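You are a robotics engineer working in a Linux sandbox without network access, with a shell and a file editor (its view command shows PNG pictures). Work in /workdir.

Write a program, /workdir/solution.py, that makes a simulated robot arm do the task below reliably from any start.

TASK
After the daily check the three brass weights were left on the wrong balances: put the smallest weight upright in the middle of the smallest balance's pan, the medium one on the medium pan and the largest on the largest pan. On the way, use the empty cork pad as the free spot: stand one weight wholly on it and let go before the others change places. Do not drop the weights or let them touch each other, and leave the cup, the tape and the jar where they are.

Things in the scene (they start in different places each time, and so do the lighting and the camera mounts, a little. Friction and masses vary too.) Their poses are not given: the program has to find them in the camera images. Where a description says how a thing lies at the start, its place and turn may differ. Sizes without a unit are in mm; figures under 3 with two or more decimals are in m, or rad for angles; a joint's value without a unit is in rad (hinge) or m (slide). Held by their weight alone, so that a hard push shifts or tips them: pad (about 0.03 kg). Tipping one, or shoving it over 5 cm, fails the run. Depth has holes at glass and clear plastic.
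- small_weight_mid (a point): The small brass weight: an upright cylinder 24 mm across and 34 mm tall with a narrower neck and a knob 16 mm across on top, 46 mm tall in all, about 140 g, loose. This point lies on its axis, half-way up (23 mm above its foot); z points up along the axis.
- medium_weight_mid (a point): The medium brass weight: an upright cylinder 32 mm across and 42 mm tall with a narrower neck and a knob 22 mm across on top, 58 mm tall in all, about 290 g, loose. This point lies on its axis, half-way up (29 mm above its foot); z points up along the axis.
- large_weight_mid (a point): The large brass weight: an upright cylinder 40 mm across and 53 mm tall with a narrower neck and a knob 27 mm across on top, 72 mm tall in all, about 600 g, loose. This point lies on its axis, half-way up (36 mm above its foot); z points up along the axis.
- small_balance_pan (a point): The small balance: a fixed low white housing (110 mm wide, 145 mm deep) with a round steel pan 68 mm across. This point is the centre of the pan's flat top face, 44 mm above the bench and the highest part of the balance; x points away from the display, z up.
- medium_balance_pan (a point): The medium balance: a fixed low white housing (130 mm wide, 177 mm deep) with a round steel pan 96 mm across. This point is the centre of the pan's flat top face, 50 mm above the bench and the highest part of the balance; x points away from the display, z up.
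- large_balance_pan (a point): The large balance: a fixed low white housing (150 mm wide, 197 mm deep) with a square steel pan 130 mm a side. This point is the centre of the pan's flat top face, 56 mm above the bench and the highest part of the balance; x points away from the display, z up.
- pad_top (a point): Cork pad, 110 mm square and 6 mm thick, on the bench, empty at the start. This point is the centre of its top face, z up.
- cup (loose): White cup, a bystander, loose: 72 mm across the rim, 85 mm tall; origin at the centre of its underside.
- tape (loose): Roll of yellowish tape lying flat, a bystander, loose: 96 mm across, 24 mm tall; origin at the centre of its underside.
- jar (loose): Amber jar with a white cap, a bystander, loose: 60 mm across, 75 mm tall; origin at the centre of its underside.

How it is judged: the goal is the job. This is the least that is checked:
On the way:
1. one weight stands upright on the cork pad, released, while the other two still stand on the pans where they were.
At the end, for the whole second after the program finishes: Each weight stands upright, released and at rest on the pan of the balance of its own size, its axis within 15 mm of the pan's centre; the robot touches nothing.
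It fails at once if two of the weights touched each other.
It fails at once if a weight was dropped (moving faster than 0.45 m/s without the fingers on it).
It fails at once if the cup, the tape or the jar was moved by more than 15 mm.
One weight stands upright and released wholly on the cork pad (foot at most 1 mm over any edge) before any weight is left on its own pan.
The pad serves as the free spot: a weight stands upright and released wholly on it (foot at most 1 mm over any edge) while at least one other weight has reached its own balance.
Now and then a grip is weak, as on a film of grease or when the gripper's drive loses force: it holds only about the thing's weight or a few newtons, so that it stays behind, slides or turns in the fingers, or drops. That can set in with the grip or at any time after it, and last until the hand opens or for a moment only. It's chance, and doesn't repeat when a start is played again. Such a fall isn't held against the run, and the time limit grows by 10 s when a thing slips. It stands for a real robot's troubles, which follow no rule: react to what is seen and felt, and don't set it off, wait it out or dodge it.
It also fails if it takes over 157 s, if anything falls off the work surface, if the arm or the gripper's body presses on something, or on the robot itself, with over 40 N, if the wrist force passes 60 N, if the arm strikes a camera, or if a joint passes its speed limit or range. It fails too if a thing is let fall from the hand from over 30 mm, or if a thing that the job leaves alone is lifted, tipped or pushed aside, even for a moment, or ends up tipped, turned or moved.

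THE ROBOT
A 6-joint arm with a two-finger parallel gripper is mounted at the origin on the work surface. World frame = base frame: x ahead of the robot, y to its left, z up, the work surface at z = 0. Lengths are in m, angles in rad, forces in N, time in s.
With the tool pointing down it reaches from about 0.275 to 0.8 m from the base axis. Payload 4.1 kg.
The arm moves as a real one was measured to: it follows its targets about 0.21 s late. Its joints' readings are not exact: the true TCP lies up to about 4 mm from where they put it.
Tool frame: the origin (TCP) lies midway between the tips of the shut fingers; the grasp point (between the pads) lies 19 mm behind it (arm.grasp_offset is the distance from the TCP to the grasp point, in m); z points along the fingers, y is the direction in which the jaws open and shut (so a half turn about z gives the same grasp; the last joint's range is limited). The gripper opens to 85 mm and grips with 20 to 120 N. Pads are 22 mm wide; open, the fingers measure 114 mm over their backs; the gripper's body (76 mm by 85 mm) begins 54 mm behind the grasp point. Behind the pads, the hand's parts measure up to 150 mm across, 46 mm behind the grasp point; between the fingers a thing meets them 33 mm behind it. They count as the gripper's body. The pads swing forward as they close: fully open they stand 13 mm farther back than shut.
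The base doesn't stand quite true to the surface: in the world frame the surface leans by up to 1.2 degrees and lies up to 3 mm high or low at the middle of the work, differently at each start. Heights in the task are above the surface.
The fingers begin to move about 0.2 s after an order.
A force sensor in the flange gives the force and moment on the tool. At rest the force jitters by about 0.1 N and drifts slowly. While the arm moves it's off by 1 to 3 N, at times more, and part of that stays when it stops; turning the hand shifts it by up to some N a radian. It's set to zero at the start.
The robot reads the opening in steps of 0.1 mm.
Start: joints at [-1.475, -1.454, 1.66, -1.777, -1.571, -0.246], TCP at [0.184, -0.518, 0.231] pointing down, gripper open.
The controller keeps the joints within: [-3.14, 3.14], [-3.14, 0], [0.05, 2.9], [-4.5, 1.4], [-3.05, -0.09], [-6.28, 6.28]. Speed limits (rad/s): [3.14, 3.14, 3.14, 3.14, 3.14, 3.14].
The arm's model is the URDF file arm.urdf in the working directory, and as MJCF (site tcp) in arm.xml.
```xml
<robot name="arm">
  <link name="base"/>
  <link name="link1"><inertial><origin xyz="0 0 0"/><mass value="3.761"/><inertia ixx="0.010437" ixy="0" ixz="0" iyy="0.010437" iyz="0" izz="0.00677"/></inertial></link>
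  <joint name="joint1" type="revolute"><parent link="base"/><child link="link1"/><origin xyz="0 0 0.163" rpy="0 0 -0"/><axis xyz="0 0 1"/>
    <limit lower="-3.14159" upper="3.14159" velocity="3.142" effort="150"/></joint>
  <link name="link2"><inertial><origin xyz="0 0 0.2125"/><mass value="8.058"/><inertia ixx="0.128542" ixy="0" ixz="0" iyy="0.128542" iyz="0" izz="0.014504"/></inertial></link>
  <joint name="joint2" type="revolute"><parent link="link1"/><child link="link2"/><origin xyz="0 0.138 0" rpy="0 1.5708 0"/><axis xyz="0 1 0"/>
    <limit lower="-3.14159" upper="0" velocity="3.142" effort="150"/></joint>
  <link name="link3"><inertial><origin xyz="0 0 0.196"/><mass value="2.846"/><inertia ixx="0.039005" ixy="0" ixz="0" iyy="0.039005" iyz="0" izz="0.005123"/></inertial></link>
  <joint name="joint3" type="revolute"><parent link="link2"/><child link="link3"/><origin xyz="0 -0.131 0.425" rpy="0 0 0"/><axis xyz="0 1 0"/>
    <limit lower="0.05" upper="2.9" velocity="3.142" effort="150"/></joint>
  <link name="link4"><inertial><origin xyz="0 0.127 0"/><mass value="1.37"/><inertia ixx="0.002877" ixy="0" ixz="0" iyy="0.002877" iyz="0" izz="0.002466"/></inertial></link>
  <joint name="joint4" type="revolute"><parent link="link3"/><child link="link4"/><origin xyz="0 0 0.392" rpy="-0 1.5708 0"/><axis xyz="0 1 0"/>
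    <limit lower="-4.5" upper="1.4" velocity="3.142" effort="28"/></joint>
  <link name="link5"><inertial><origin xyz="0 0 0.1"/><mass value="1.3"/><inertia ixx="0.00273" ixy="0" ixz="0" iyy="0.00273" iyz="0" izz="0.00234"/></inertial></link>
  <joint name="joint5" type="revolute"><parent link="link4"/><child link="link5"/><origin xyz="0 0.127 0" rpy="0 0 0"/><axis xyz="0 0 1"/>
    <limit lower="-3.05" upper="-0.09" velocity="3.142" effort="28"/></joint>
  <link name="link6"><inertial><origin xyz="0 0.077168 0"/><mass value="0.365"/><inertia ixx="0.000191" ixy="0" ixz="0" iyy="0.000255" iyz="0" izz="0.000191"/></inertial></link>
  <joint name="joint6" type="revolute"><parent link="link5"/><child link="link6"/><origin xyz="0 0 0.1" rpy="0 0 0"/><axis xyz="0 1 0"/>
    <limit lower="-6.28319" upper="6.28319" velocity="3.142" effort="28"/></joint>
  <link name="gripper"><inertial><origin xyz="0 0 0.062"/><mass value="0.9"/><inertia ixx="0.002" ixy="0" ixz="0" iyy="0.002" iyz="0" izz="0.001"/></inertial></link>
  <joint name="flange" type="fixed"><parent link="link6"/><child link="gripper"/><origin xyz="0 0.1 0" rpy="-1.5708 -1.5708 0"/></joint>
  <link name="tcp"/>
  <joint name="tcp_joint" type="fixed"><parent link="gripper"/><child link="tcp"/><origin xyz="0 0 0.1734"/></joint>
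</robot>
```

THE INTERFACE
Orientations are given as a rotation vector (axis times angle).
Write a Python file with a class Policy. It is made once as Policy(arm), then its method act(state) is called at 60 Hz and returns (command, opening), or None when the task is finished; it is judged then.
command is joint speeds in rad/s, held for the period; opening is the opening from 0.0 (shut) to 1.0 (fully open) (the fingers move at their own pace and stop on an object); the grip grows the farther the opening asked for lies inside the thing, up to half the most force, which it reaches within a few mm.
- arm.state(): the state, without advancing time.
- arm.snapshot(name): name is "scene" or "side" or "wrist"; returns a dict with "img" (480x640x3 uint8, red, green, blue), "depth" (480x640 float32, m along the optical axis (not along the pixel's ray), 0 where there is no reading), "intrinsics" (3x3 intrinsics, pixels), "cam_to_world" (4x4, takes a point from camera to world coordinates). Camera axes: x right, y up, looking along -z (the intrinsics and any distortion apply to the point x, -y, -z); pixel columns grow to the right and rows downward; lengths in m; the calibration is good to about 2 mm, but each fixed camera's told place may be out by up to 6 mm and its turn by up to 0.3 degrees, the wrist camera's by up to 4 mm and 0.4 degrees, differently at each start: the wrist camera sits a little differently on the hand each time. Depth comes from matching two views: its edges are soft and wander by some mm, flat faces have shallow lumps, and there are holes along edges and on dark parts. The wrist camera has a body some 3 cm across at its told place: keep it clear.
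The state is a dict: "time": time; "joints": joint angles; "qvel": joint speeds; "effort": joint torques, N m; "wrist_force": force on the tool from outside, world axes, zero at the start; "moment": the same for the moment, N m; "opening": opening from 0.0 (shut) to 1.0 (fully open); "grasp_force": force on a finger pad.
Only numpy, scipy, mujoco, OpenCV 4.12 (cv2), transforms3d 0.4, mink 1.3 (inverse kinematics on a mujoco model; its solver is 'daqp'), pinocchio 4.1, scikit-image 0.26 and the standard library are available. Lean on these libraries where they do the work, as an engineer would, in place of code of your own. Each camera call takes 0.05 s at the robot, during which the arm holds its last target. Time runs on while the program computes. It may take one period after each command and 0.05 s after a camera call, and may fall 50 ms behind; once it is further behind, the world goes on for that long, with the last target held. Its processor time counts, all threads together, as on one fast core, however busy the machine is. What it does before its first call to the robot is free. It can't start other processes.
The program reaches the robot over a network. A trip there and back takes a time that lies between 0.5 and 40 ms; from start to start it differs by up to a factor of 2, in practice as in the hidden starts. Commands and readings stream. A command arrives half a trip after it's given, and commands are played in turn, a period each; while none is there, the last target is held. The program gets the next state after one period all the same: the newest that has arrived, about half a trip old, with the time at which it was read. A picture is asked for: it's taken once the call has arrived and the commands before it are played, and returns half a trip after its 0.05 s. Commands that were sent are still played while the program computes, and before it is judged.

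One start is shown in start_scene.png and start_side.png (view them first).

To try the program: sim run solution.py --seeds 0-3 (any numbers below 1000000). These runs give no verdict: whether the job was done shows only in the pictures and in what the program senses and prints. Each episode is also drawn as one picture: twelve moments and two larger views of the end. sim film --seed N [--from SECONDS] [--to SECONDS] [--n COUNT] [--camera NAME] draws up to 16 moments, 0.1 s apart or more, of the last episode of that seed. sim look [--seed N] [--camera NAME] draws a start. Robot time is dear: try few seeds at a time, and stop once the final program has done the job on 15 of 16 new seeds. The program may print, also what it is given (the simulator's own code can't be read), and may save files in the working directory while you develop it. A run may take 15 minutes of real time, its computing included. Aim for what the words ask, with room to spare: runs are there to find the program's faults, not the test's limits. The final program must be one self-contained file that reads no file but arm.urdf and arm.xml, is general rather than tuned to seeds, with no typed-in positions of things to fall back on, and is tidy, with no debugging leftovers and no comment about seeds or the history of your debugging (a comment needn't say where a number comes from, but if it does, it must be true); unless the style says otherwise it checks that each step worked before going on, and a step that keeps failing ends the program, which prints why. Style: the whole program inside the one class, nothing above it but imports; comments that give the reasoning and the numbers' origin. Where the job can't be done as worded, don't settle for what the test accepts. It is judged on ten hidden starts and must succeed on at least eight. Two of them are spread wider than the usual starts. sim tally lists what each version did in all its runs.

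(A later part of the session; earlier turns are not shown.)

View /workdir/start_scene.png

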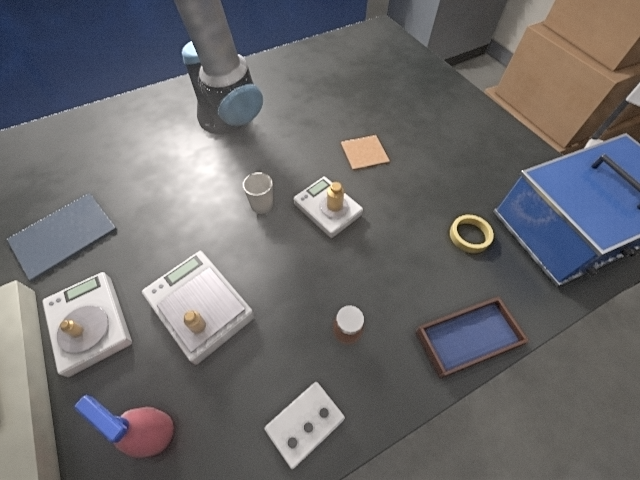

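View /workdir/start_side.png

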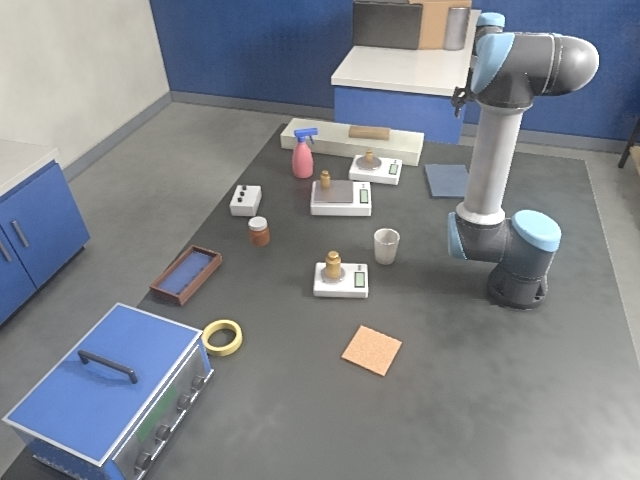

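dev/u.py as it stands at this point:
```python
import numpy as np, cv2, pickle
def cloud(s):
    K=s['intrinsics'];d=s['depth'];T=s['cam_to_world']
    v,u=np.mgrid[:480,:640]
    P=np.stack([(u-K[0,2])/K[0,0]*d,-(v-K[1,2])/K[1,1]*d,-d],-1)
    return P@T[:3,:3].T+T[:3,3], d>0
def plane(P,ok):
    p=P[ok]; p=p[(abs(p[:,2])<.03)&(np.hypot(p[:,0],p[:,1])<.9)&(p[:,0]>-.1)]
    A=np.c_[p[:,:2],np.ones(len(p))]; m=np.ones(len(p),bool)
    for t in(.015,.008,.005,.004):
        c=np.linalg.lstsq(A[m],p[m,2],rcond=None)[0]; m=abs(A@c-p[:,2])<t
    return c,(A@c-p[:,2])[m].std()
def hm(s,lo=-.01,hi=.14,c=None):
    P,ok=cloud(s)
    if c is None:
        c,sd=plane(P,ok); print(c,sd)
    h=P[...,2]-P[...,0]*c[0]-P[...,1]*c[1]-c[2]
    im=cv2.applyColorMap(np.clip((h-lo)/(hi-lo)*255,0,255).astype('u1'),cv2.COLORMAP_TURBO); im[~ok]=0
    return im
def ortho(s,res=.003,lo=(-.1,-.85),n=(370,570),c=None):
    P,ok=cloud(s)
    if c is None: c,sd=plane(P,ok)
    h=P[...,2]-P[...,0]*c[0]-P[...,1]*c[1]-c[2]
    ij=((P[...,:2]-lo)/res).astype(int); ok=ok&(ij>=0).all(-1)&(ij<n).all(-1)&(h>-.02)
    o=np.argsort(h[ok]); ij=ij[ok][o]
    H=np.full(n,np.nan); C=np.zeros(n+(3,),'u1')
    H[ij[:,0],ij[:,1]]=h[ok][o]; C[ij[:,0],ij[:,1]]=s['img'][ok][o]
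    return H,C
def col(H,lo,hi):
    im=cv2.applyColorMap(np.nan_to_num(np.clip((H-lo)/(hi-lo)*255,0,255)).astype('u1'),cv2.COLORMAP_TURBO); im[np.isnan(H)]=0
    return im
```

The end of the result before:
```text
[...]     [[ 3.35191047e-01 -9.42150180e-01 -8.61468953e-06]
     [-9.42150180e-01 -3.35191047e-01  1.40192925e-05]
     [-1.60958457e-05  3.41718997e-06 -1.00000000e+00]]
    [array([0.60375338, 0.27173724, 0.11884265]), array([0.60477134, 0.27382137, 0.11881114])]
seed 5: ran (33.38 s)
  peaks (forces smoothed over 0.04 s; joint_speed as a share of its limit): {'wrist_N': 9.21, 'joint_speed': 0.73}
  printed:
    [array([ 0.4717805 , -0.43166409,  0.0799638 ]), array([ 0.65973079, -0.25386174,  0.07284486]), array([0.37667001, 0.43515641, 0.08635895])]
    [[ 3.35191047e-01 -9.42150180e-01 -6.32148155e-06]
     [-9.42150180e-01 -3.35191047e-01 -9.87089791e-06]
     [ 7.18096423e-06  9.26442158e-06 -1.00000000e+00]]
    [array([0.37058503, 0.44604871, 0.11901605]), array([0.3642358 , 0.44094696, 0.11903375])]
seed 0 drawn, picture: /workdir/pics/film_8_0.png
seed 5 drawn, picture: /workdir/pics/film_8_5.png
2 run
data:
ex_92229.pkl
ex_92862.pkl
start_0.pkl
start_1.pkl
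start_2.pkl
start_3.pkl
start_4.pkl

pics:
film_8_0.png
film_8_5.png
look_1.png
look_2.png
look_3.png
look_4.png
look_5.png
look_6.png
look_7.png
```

```bash
cd /workdir; python3 -c "
import sys;sys.path.append('dev')
from u import *
np.set_printoptions(precision=4,suppress=True,linewidth=200)
for j,f in enumerate(['92229','92862']):
    log,sn=pickle.load(open(f'data/ex_{f}.pkl','rb'))
    c,_=plane(*cloud(sn[0])); t=[]
    for s in sn[1:]:
        t.append(np.hstack([s['img'][...,::-1],hm(s,.02,.14,c)]))
    cv2.imwrite(f'm{j}.png',np.vstack([np.hstack([t[a],t[b]]) for a,b in((0,1),(2,3),(5,6))]))
    cv2.imwrite(f'n{j}.png',np.vstack([np.hstack([t[a],t[b]]) for a,b in((7,8),(10,11))]))
    p,R=sn[1]['tcp'];T=sn[1]['cam_to_world'];print(R.T@(T[:3,3]-p),R.T@T[:3,:3])
    log=np.array(log)
    if j==1:
        for r in log[log[:,0]>20.5][::5]: print('%.2f cmd %.4f act %.4f exy %.4f %.4f F %.2f %.2f %.2f op %.1f gf %.1f'%(r[0],r[3],r[6],r[4]-r[1],r[5]-r[2],*r[7:10],r[10]*85,r[11]))
"
```

View /workdir/m0.png

View /workdir/n0.png

```text
[ 0.07    0.0043 -0.1426] [[-0.0009  0.9609  0.277 ]
 [ 1.      0.0008  0.0003]
 [ 0.      0.277  -0.9609]]
[ 0.07    0.0043 -0.1426] [[-0.0009  0.9609  0.277 ]
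 [ 1.      0.0008  0.0003]
 [ 0.      0.277  -0.9609]]
20.52 cmd 0.0810 act 0.0810 exy -0.0000 -0.0000 F -0.87 -5.50 0.11 op 85.0 gf 0.0
20.60 cmd 0.0810 act 0.0810 exy -0.0000 -0.0000 F -1.02 -5.98 0.26 op 85.0 gf 0.0
20.68 cmd 0.0810 act 0.0810 exy 0.0000 -0.0000 F -0.94 -5.78 0.28 op 76.2 gf 0.0
20.77 cmd 0.0810 act 0.0810 exy -0.0000 -0.0000 F -0.82 -5.96 0.43 op 64.7 gf 0.0
20.85 cmd 0.0810 act 0.0810 exy -0.0000 -0.0000 F -0.90 -6.14 0.43 op 52.6 gf 0.0
20.93 cmd 0.0810 act 0.0810 exy -0.0001 0.0001 F -6.10 -1.01 7.00 op 39.8 gf 3.4
21.02 cmd 0.0810 act 0.0815 exy 0.0002 0.0002 F -1.42 -6.22 5.83 op 37.7 gf 60.5
21.10 cmd 0.0810 act 0.0815 exy 0.0002 0.0002 F -1.38 -5.94 5.92 op 37.7 gf 60.5
21.18 cmd 0.0810 act 0.0815 exy 0.0002 0.0002 F -1.27 -5.91 5.85 op 37.7 gf 60.5
21.27 cmd 0.0810 act 0.0815 exy 0.0002 0.0002 F -0.98 -5.93 5.57 op 37.7 gf 60.5
21.35 cmd 0.0810 act 0.0815 exy 0.0002 0.0002 F -1.49 -5.71 5.35 op 37.7 gf 60.5
21.43 cmd 0.0810 act 0.0815 exy 0.0002 0.0002 F -1.16 -5.83 5.81 op 37.7 gf 60.5
21.52 cmd 0.0810 act 0.0815 exy 0.0002 0.0002 F -0.94 -6.24 5.75 op 37.7 gf 60.5
21.60 cmd 0.0810 act 0.0815 exy 0.0002 0.0002 F -1.44 -5.96 6.02 op 37.7 gf 60.5
21.68 cmd 0.0810 act 0.0815 exy 0.0002 0.0002 F -1.20 -5.88 5.77 op 37.7 gf 60.5
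21.77 cmd 0.0810 act 0.0815 exy 0.0002 0.0002 F -1.26 -5.96 5.83 op 37.7 gf 60.5
21.85 cmd 0.0810 act 0.0815 exy 0.0002 0.0002 F -1.19 -5.63 5.78 op 37.7 gf 60.5
21.93 cmd 0.0810 act 0.0815 exy 0.0002 0.0002 F -1.15 -5.87 5.85 op 37.7 gf 60.5
22.08 cmd 0.0810 act 0.0815 exy 0.0002 0.0002 F -1.01 -5.80 5.17 op 37.7 gf 60.5
22.17 cmd 0.0813 act 0.0815 exy 0.0002 0.0002 F -1.05 -5.87 5.51 op 37.7 gf 60.5
22.25 cmd 0.0824 act 0.0815 exy 0.0002 0.0002 F -0.77 -5.75 4.72 op 37.7 gf 60.5
22.33 cmd 0.0847 act 0.0816 exy 0.0001 0.0002 F -0.15 -4.45 -0.14 op 37.7 gf 60.1
22.42 cmd 0.0881 act 0.0818 exy -0.0002 -0.0002 F -0.89 -6.06 -6.72 op 37.7 gf 60.8
22.50 cmd 0.0923 act 0.0832 exy -0.0004 -0.0003 F -1.47 -6.23 -6.65 op 37.7 gf 60.8
22.58 cmd 0.0970 act 0.0858 exy -0.0004 -0.0003 F -1.17 -6.33 -6.81 op 37.7 gf 60.8
22.67 cmd 0.1015 act 0.0893 exy -0.0004 -0.0003 F -0.95 -5.05 -7.07 op 37.7 gf 60.8
22.75 cmd 0.1055 act 0.0933 exy -0.0003 -0.0002 F -0.53 -5.76 -6.88 op 37.7 gf 60.8
22.83 cmd 0.1084 act 0.0976 exy -0.0003 -0.0002 F -1.65 -6.48 -6.93 op 37.7 gf 60.8
22.92 cmd 0.1102 act 0.1015 exy -0.0003 -0.0002 F -1.52 -5.35 -6.46 op 37.7 gf 60.8
23.00 cmd 0.1109 act 0.1049 exy -0.0003 -0.0002 F -0.86 -5.64 -7.22 op 37.7 gf 60.8
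23.08 cmd 0.1110 act 0.1074 exy -0.0003 -0.0002 F -0.50 -5.91 -7.05 op 37.7 gf 60.8
23.17 cmd 0.1110 act 0.1089 exy -0.0003 -0.0002 F -1.39 -6.13 -6.87 op 37.7 gf 60.8
23.25 cmd 0.1110 act 0.1097 exy -0.0003 -0.0002 F -1.11 -6.02 -6.32 op 37.7 gf 60.8
23.33 cmd 0.1110 act 0.1101 exy -0.0003 -0.0002 F -1.22 -5.50 -6.51 op 37.7 gf 60.8
23.42 cmd 0.1110 act 0.1103 exy -0.0003 -0.0002 F -1.15 -5.69 -6.76 op 37.7 gf 60.8
23.50 cmd 0.1110 act 0.1103 exy -0.0003 -0.0002 F -0.75 -5.84 -6.48 op 37.7 gf 60.8
23.58 cmd 0.1110 act 0.1104 exy -0.0003 -0.0002 F -1.26 -6.01 -6.69 op 37.7 gf 60.8
23.67 cmd 0.1110 act 0.1104 exy -0.0003 -0.0002 F -1.16 -5.92 -6.88 op 37.7 gf 60.8
23.81 cmd 0.1111 act 0.1104 exy -0.0003 -0.0001 F -1.10 -5.95 -6.92 op 37.7 gf 60.8
23.89 cmd 0.1120 act 0.1104 exy -0.0003 0.0013 F -1.42 -5.68 -6.40 op 37.7 gf 60.8
23.98 cmd 0.1141 act 0.1106 exy -0.0003 0.0048 F -1.25 -5.48 -6.97 op 37.7 gf 60.8
24.06 cmd 0.1179 act 0.1112 exy -0.0004 0.0102 F -0.90 -5.04 -7.13 op 37.7 gf 60.8
24.14 cmd 0.1232 act 0.1128 exy -0.0004 0.0165 F -0.92 -5.84 -7.41 op 37.7 gf 60.8
24.23 cmd 0.1297 act 0.1157 exy -0.0004 0.0228 F -1.92 -4.60 -7.71 op 37.7 gf 60.8
24.31 cmd 0.1370 act 0.1199 exy -0.0003 0.0281 F -0.58 -4.15 -7.14 op 37.7 gf 60.8
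24.39 cmd 0.1445 act 0.1255 exy -0.0002 0.0317 F -1.14 -5.02 -6.42 op 37.7 gf 60.8
24.48 cmd 0.1517 act 0.1319 exy -0.0001 0.0331 F -0.26 -5.09 -8.79 op 37.7 gf 60.8
24.56 cmd 0.1580 act 0.1389 exy 0.0000 0.0320 F -0.78 -5.53 -7.41 op 37.7 gf 60.8
24.64 cmd 0.1630 act 0.1459 exy 0.0001 0.0287 F -0.10 -5.47 -8.08 op 37.7 gf 60.8
24.73 cmd 0.1665 act 0.1524 exy 0.0001 0.0235 F -1.06 -6.42 -8.17 op 37.7 gf 60.8
24.81 cmd 0.1684 act 0.1580 exy 0.0001 0.0172 F -0.65 -6.98 -6.31 op 37.7 gf 60.9
24.89 cmd 0.1690 act 0.1623 exy 0.0000 0.0108 F -1.11 -5.93 -5.18 op 37.7 gf 60.9
24.98 cmd 0.1690 act 0.1652 exy -0.0001 0.0058 F -0.99 -6.69 -5.74 op 37.7 gf 60.9
25.06 cmd 0.1690 act 0.1669 exy -0.0002 0.0028 F -1.03 -5.35 -7.08 op 37.7 gf 60.9
25.14 cmd 0.1690 act 0.1677 exy -0.0002 0.0013 F -0.73 -6.32 -6.21 op 37.7 gf 60.9
25.23 cmd 0.1690 act 0.1681 exy -0.0003 0.0005 F -0.74 -5.90 -6.89 op 37.7 gf 60.9
25.31 cmd 0.1690 act 0.1683 exy -0.0003 0.0002 F -1.02 -5.90 -6.82 op 37.7 gf 60.9
25.39 cmd 0.1690 act 0.1684 exy -0.0003 -0.0000 F -1.31 -5.23 -6.81 op 37.7 gf 60.9
25.48 cmd 0.1690 act 0.1684 exy -0.0003 -0.0001 F -0.85 -5.49 -6.74 op 37.7 gf 60.9
25.56 cmd 0.1690 act 0.1685 exy -0.0003 -0.0001 F -0.99 -5.48 -6.75 op 37.7 gf 60.9
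25.70 cmd 0.1689 act 0.1685 exy -0.0003 -0.0003 F -1.22 -5.63 -6.73 op 37.7 gf 60.9
25.78 cmd 0.1681 act 0.1685 exy -0.0003 -0.0013 F -0.91 -5.67 -6.93 op 37.7 gf 60.9
25.87 cmd 0.1660 act 0.1683 exy -0.0003 -0.0035 F -0.96 -5.85 -6.47 op 37.7 gf 60.9
25.95 cmd 0.1626 act 0.1677 exy -0.0003 -0.0068 F -1.28 -6.37 -6.52 op 37.7 gf 60.9
26.03 cmd 0.1577 act 0.1662 exy -0.0003 -0.0108 F -1.32 -6.07 -5.51 op 37.7 gf 60.9
26.12 cmd 0.1514 act 0.1635 exy -0.0002 -0.0152 F -1.12 -6.53 -5.44 op 37.7 gf 60.9
26.20 cmd 0.1440 act 0.1597 exy -0.0002 -0.0194 F -1.34 -6.02 -5.68 op 37.7 gf 60.9
26.28 cmd 0.1357 act 0.1545 exy -0.0001 -0.0230 F -1.85 -6.32 -6.19 op 37.7 gf 60.9
26.37 cmd 0.1270 act 0.1481 exy -0.0001 -0.0257 F -0.69 -5.50 -6.60 op 37.7 gf 60.9
26.45 cmd 0.1183 act 0.1407 exy -0.0000 -0.0272 F -0.06 -6.14 -8.68 op 37.7 gf 60.9
26.53 cmd 0.1101 act 0.1327 exy 0.0000 -0.0275 F -0.42 -5.92 -7.19 op 37.7 gf 60.9
26.62 cmd 0.1027 act 0.1244 exy 0.0001 -0.0265 F -1.08 -5.82 -7.52 op 37.7 gf 60.9
26.70 cmd 0.0964 act 0.1162 exy 0.0000 -0.0242 F -1.33 -5.72 -7.15 op 37.7 gf 60.8
26.78 cmd 0.0914 act 0.1085 exy -0.0000 -0.0210 F -2.27 -5.68 -7.01 op 37.7 gf 60.8
26.87 cmd 0.0880 act 0.1016 exy -0.0001 -0.0170 F -0.21 -4.98 -7.19 op 37.7 gf 60.8
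26.95 cmd 0.0860 act 0.0958 exy -0.0002 -0.0126 F -0.46 -5.29 -6.31 op 37.7 gf 60.8
27.03 cmd 0.0852 act 0.0914 exy -0.0003 -0.0083 F -0.49 -5.62 -7.34 op 37.7 gf 60.8
27.12 cmd 0.0850 act 0.0882 exy -0.0003 -0.0048 F -1.16 -5.78 -6.49 op 37.7 gf 60.8
27.20 cmd 0.0850 act 0.0863 exy -0.0004 -0.0026 F -1.26 -5.47 -6.38 op 37.7 gf 60.8
27.28 cmd 0.0850 act 0.0853 exy -0.0004 -0.0014 F -1.41 -5.52 -6.49 op 37.7 gf 60.8
27.37 cmd 0.0850 act 0.0848 exy -0.0004 -0.0008 F -1.27 -5.84 -6.74 op 37.7 gf 60.8
27.45 cmd 0.0850 act 0.0846 exy -0.0004 -0.0005 F -1.12 -5.81 -6.35 op 37.7 gf 60.8
27.53 cmd 0.0850 act 0.0845 exy -0.0004 -0.0004 F -1.02 -5.84 -6.55 op 37.7 gf 60.8
27.62 cmd 0.0850 act 0.0845 exy -0.0004 -0.0003 F -1.31 -6.42 -6.36 op 37.7 gf 60.8
27.70 cmd 0.0848 act 0.0844 exy -0.0003 -0.0003 F -1.62 -6.08 -6.49 op 37.7 gf 60.8
27.78 cmd 0.0845 act 0.0844 exy -0.0003 -0.0003 F -1.26 -6.14 -6.76 op 37.7 gf 60.8
27.87 cmd 0.0843 act 0.0843 exy -0.0003 -0.0003 F -1.24 -5.99 -6.75 op 37.7 gf 60.8
27.95 cmd 0.0840 act 0.0841 exy -0.0003 -0.0003 F -1.24 -6.26 -6.51 op 37.7 gf 60.8
28.03 cmd 0.0838 act 0.0838 exy -0.0003 -0.0002 F -1.38 -6.05 -5.70 op 37.7 gf 60.8
28.12 cmd 0.0835 act 0.0836 exy -0.0003 -0.0003 F -1.51 -5.74 -6.40 op 37.7 gf 60.8
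28.20 cmd 0.0833 act 0.0834 exy -0.0003 -0.0003 F -1.08 -6.00 -6.54 op 37.7 gf 60.8
28.28 cmd 0.0830 act 0.0831 exy -0.0003 -0.0003 F -1.11 -5.91 -6.82 op 37.7 gf 60.8
28.37 cmd 0.0828 act 0.0829 exy -0.0003 -0.0002 F -1.17 -6.04 -6.32 op 37.7 gf 60.8
28.45 cmd 0.0825 act 0.0826 exy -0.0003 -0.0003 F -0.89 -5.89 -6.40 op 37.7 gf 60.8
28.53 cmd 0.0823 act 0.0824 exy -0.0003 -0.0003 F -1.47 -6.25 -6.35 op 37.7 gf 60.8
28.62 cmd 0.0820 act 0.0821 exy -0.0003 -0.0002 F -1.63 -5.92 -6.28 op 37.7 gf 60.8
28.70 cmd 0.0818 act 0.0819 exy -0.0003 -0.0003 F -1.54 -5.70 -5.99 op 37.7 gf 60.8
28.78 cmd 0.0815 act 0.0817 exy -0.0003 -0.0002 F -1.81 -6.41 -3.21 op 37.7 gf 61.1
28.87 cmd 0.0815 act 0.0817 exy -0.0002 -0.0001 F -2.03 -7.03 -0.43 op 37.7 gf 61.4
28.95 cmd 0.0815 act 0.0816 exy -0.0001 -0.0001 F -2.55 -7.21 0.89 op 37.7 gf 61.6
29.03 cmd 0.0815 act 0.0816 exy -0.0001 -0.0001 F -2.63 -7.31 2.20 op 37.7 gf 61.7
29.12 cmd 0.0815 act 0.0816 exy -0.0001 -0.0000 F -2.57 -7.16 2.22 op 37.7 gf 61.7
29.20 cmd 0.0815 act 0.0816 exy -0.0001 -0.0000 F -2.49 -7.71 2.51 op 37.7 gf 61.7
29.28 cmd 0.0815 act 0.0816 exy -0.0001 -0.0000 F -2.80 -7.44 2.44 op 37.7 gf 61.7
29.37 cmd 0.0815 act 0.0816 exy -0.0001 -0.0000 F -2.51 -7.11 2.65 op 37.7 gf 61.7
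29.45 cmd 0.0815 act 0.0816 exy -0.0001 -0.0000 F -2.68 -7.69 2.60 op 37.7 gf 61.7
29.53 cmd 0.0815 act 0.0816 exy -0.0001 -0.0000 F -2.57 -7.37 2.42 op 37.7 gf 61.7
29.62 cmd 0.0815 act 0.0816 exy -0.0001 -0.0000 F -1.25 -5.83 -3.81 op 38.3 gf 41.1
29.70 cmd 0.0815 act 0.0815 exy -0.0000 -0.0000 F -1.43 -5.80 0.32 op 49.6 gf 0.0
29.78 cmd 0.0815 act 0.0815 exy -0.0000 -0.0000 F -1.26 -6.18 0.40 op 61.8 gf 0.0
29.87 cmd 0.0815 act 0.0815 exy -0.0000 -0.0000 F -1.50 -6.29 0.19 op 73.5 gf 0.0
29.95 cmd 0.0815 act 0.0815 exy -0.0000 -0.0000 F -1.31 -6.32 0.56 op 84.1 gf 0.0
30.03 cmd 0.0815 act 0.0815 exy 0.0000 -0.0000 F -1.49 -6.33 0.32 op 85.0 gf 0.0
30.12 cmd 0.0815 act 0.0815 exy -0.0000 -0.0000 F -1.01 -6.15 0.05 op 85.0 gf 0.0
30.20 cmd 0.0815 act 0.0815 exy -0.0000 -0.0000 F -1.51 -6.12 0.07 op 85.0 gf 0.0
30.28 cmd 0.0815 act 0.0815 exy -0.0000 -0.0000 F -1.14 -6.05 0.23 op 85.0 gf 0.0
30.37 cmd 0.0815 act 0.0815 exy -0.0000 -0.0000 F -1.45 -5.67 0.24 op 85.0 gf 0.0
30.45 cmd 0.0817 act 0.0815 exy -0.0000 0.0000 F -1.39 -5.82 0.63 op 85.0 gf 0.0
30.53 cmd 0.0834 act 0.0815 exy -0.0002 0.0002 F -1.29 -6.15 0.35 op 85.0 gf 0.0
30.62 cmd 0.0878 act 0.0818 exy -0.0008 0.0006 F -1.02 -6.13 0.40 op 85.0 gf 0.0
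30.70 cmd 0.0949 act 0.0832 exy -0.0016 0.0013 F -1.02 -5.44 -0.24 op 85.0 gf 0.0
30.78 cmd 0.1044 act 0.0863 exy -0.0024 0.0020 F -0.97 -5.80 -0.53 op 85.0 gf 0.0
30.87 cmd 0.1153 act 0.0917 exy -0.0031 0.0027 F -1.19 -5.31 0.35 op 85.0 gf 0.0
30.95 cmd 0.1264 act 0.0992 exy -0.0035 0.0031 F -1.60 -6.17 -0.58 op 85.0 gf 0.0
31.03 cmd 0.1366 act 0.1085 exy -0.0035 0.0033 F -0.63 -6.35 0.12 op 85.0 gf 0.0
31.12 cmd 0.1447 act 0.1186 exy -0.0032 0.0031 F -1.83 -6.17 0.17 op 85.0 gf 0.0
31.20 cmd 0.1502 act 0.1285 exy -0.0026 0.0027 F -0.95 -6.94 -0.57 op 85.0 gf 0.0
31.28 cmd 0.1529 act 0.1373 exy -0.0018 0.0020 F -0.49 -6.45 -0.12 op 85.0 gf 0.0
31.37 cmd 0.1535 act 0.1441 exy -0.0010 0.0012 F 0.06 -6.99 0.35 op 85.0 gf 0.0
31.45 cmd 0.1535 act 0.1486 exy -0.0005 0.0007 F -0.84 -6.17 0.20 op 85.0 gf 0.0
31.53 cmd 0.1535 act 0.1511 exy -0.0002 0.0004 F -0.90 -6.33 0.73 op 85.0 gf 0.0
31.62 cmd 0.1535 act 0.1524 exy -0.0001 0.0002 F -1.47 -6.22 -0.75 op 85.0 gf 0.0
31.70 cmd 0.1535 act 0.1530 exy -0.0000 0.0001 F -1.23 -6.28 -0.58 op 85.0 gf 0.0
31.78 cmd 0.1535 act 0.1533 exy -0.0000 0.0000 F -1.55 -6.21 -0.52 op 85.0 gf 0.0
31.87 cmd 0.1535 act 0.1534 exy -0.0000 0.0000 F -1.28 -5.94 -0.34 op 85.0 gf 0.0
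31.95 cmd 0.1535 act 0.1535 exy -0.0000 0.0000 F -1.14 -6.34 -0.54 op 85.0 gf 0.0
```

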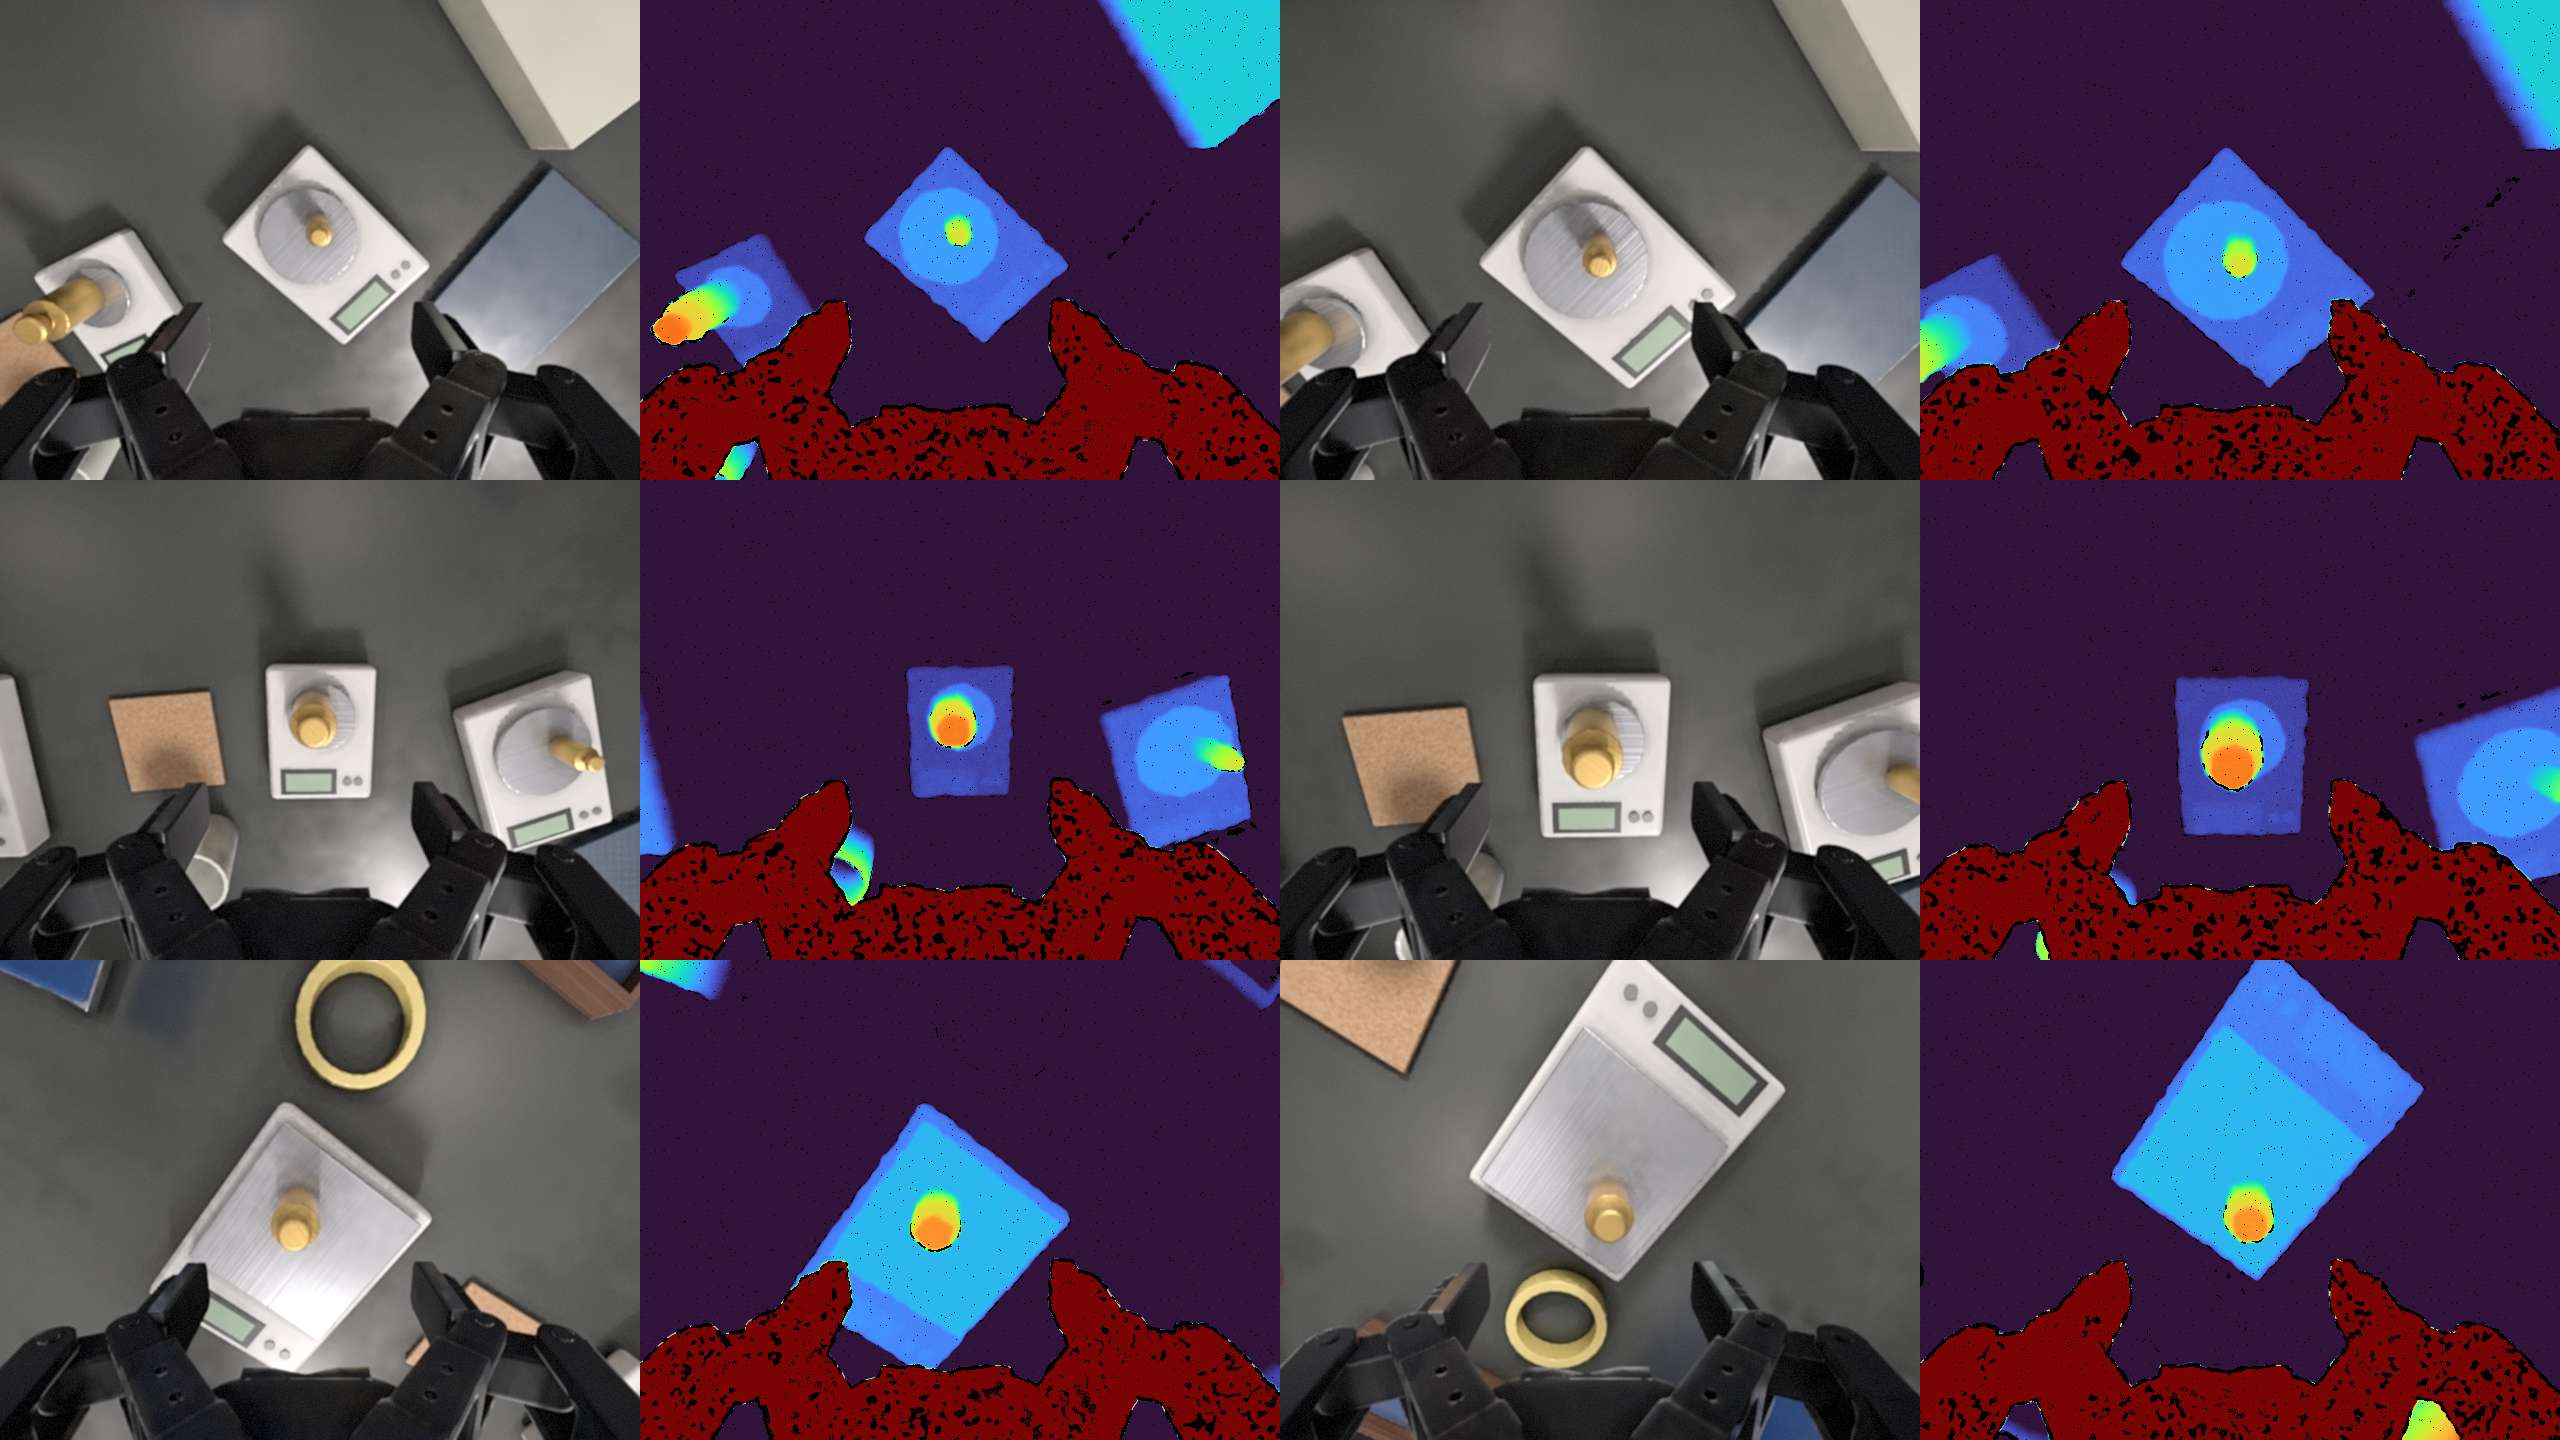

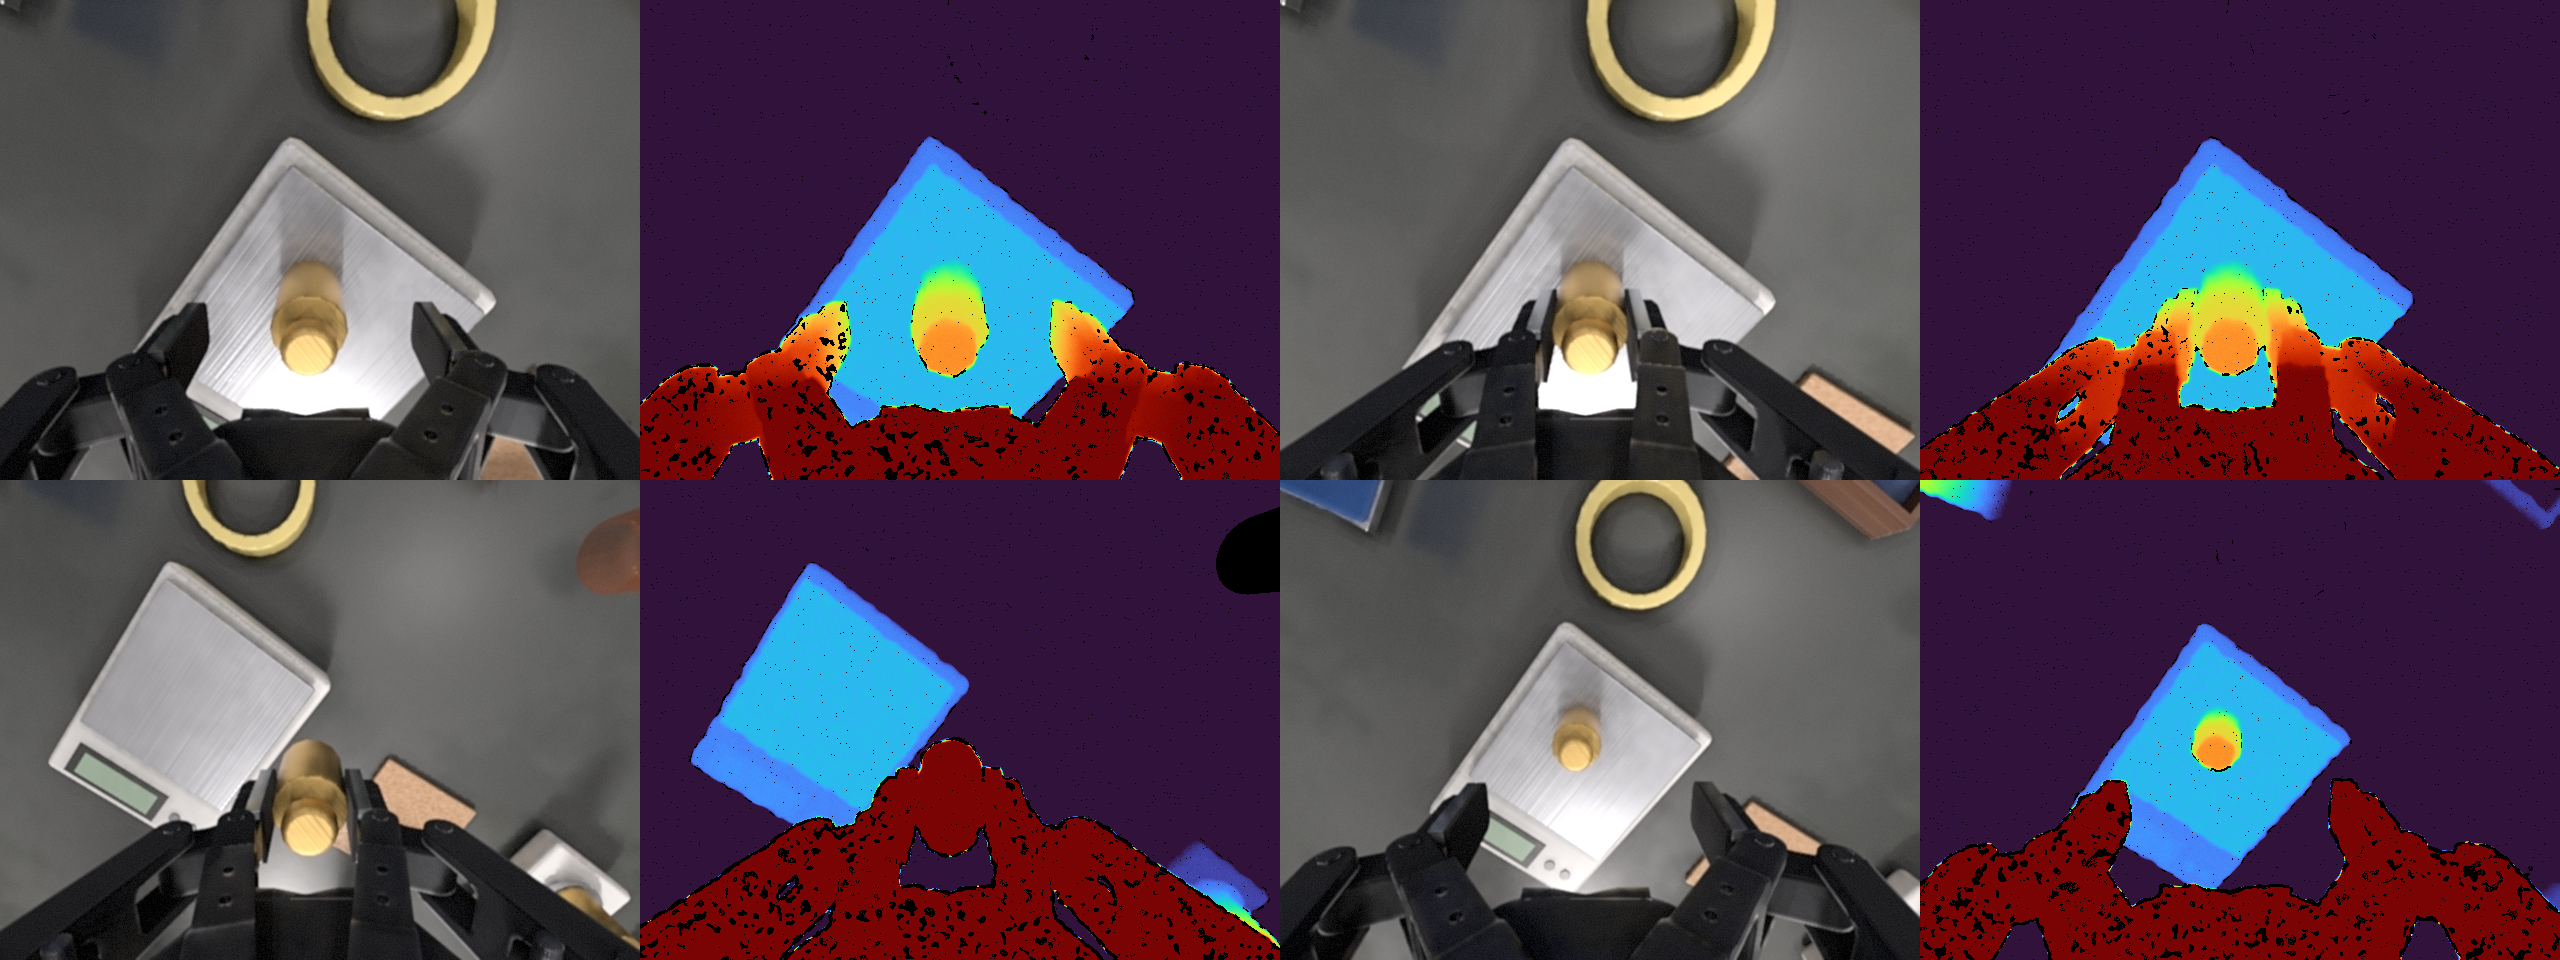

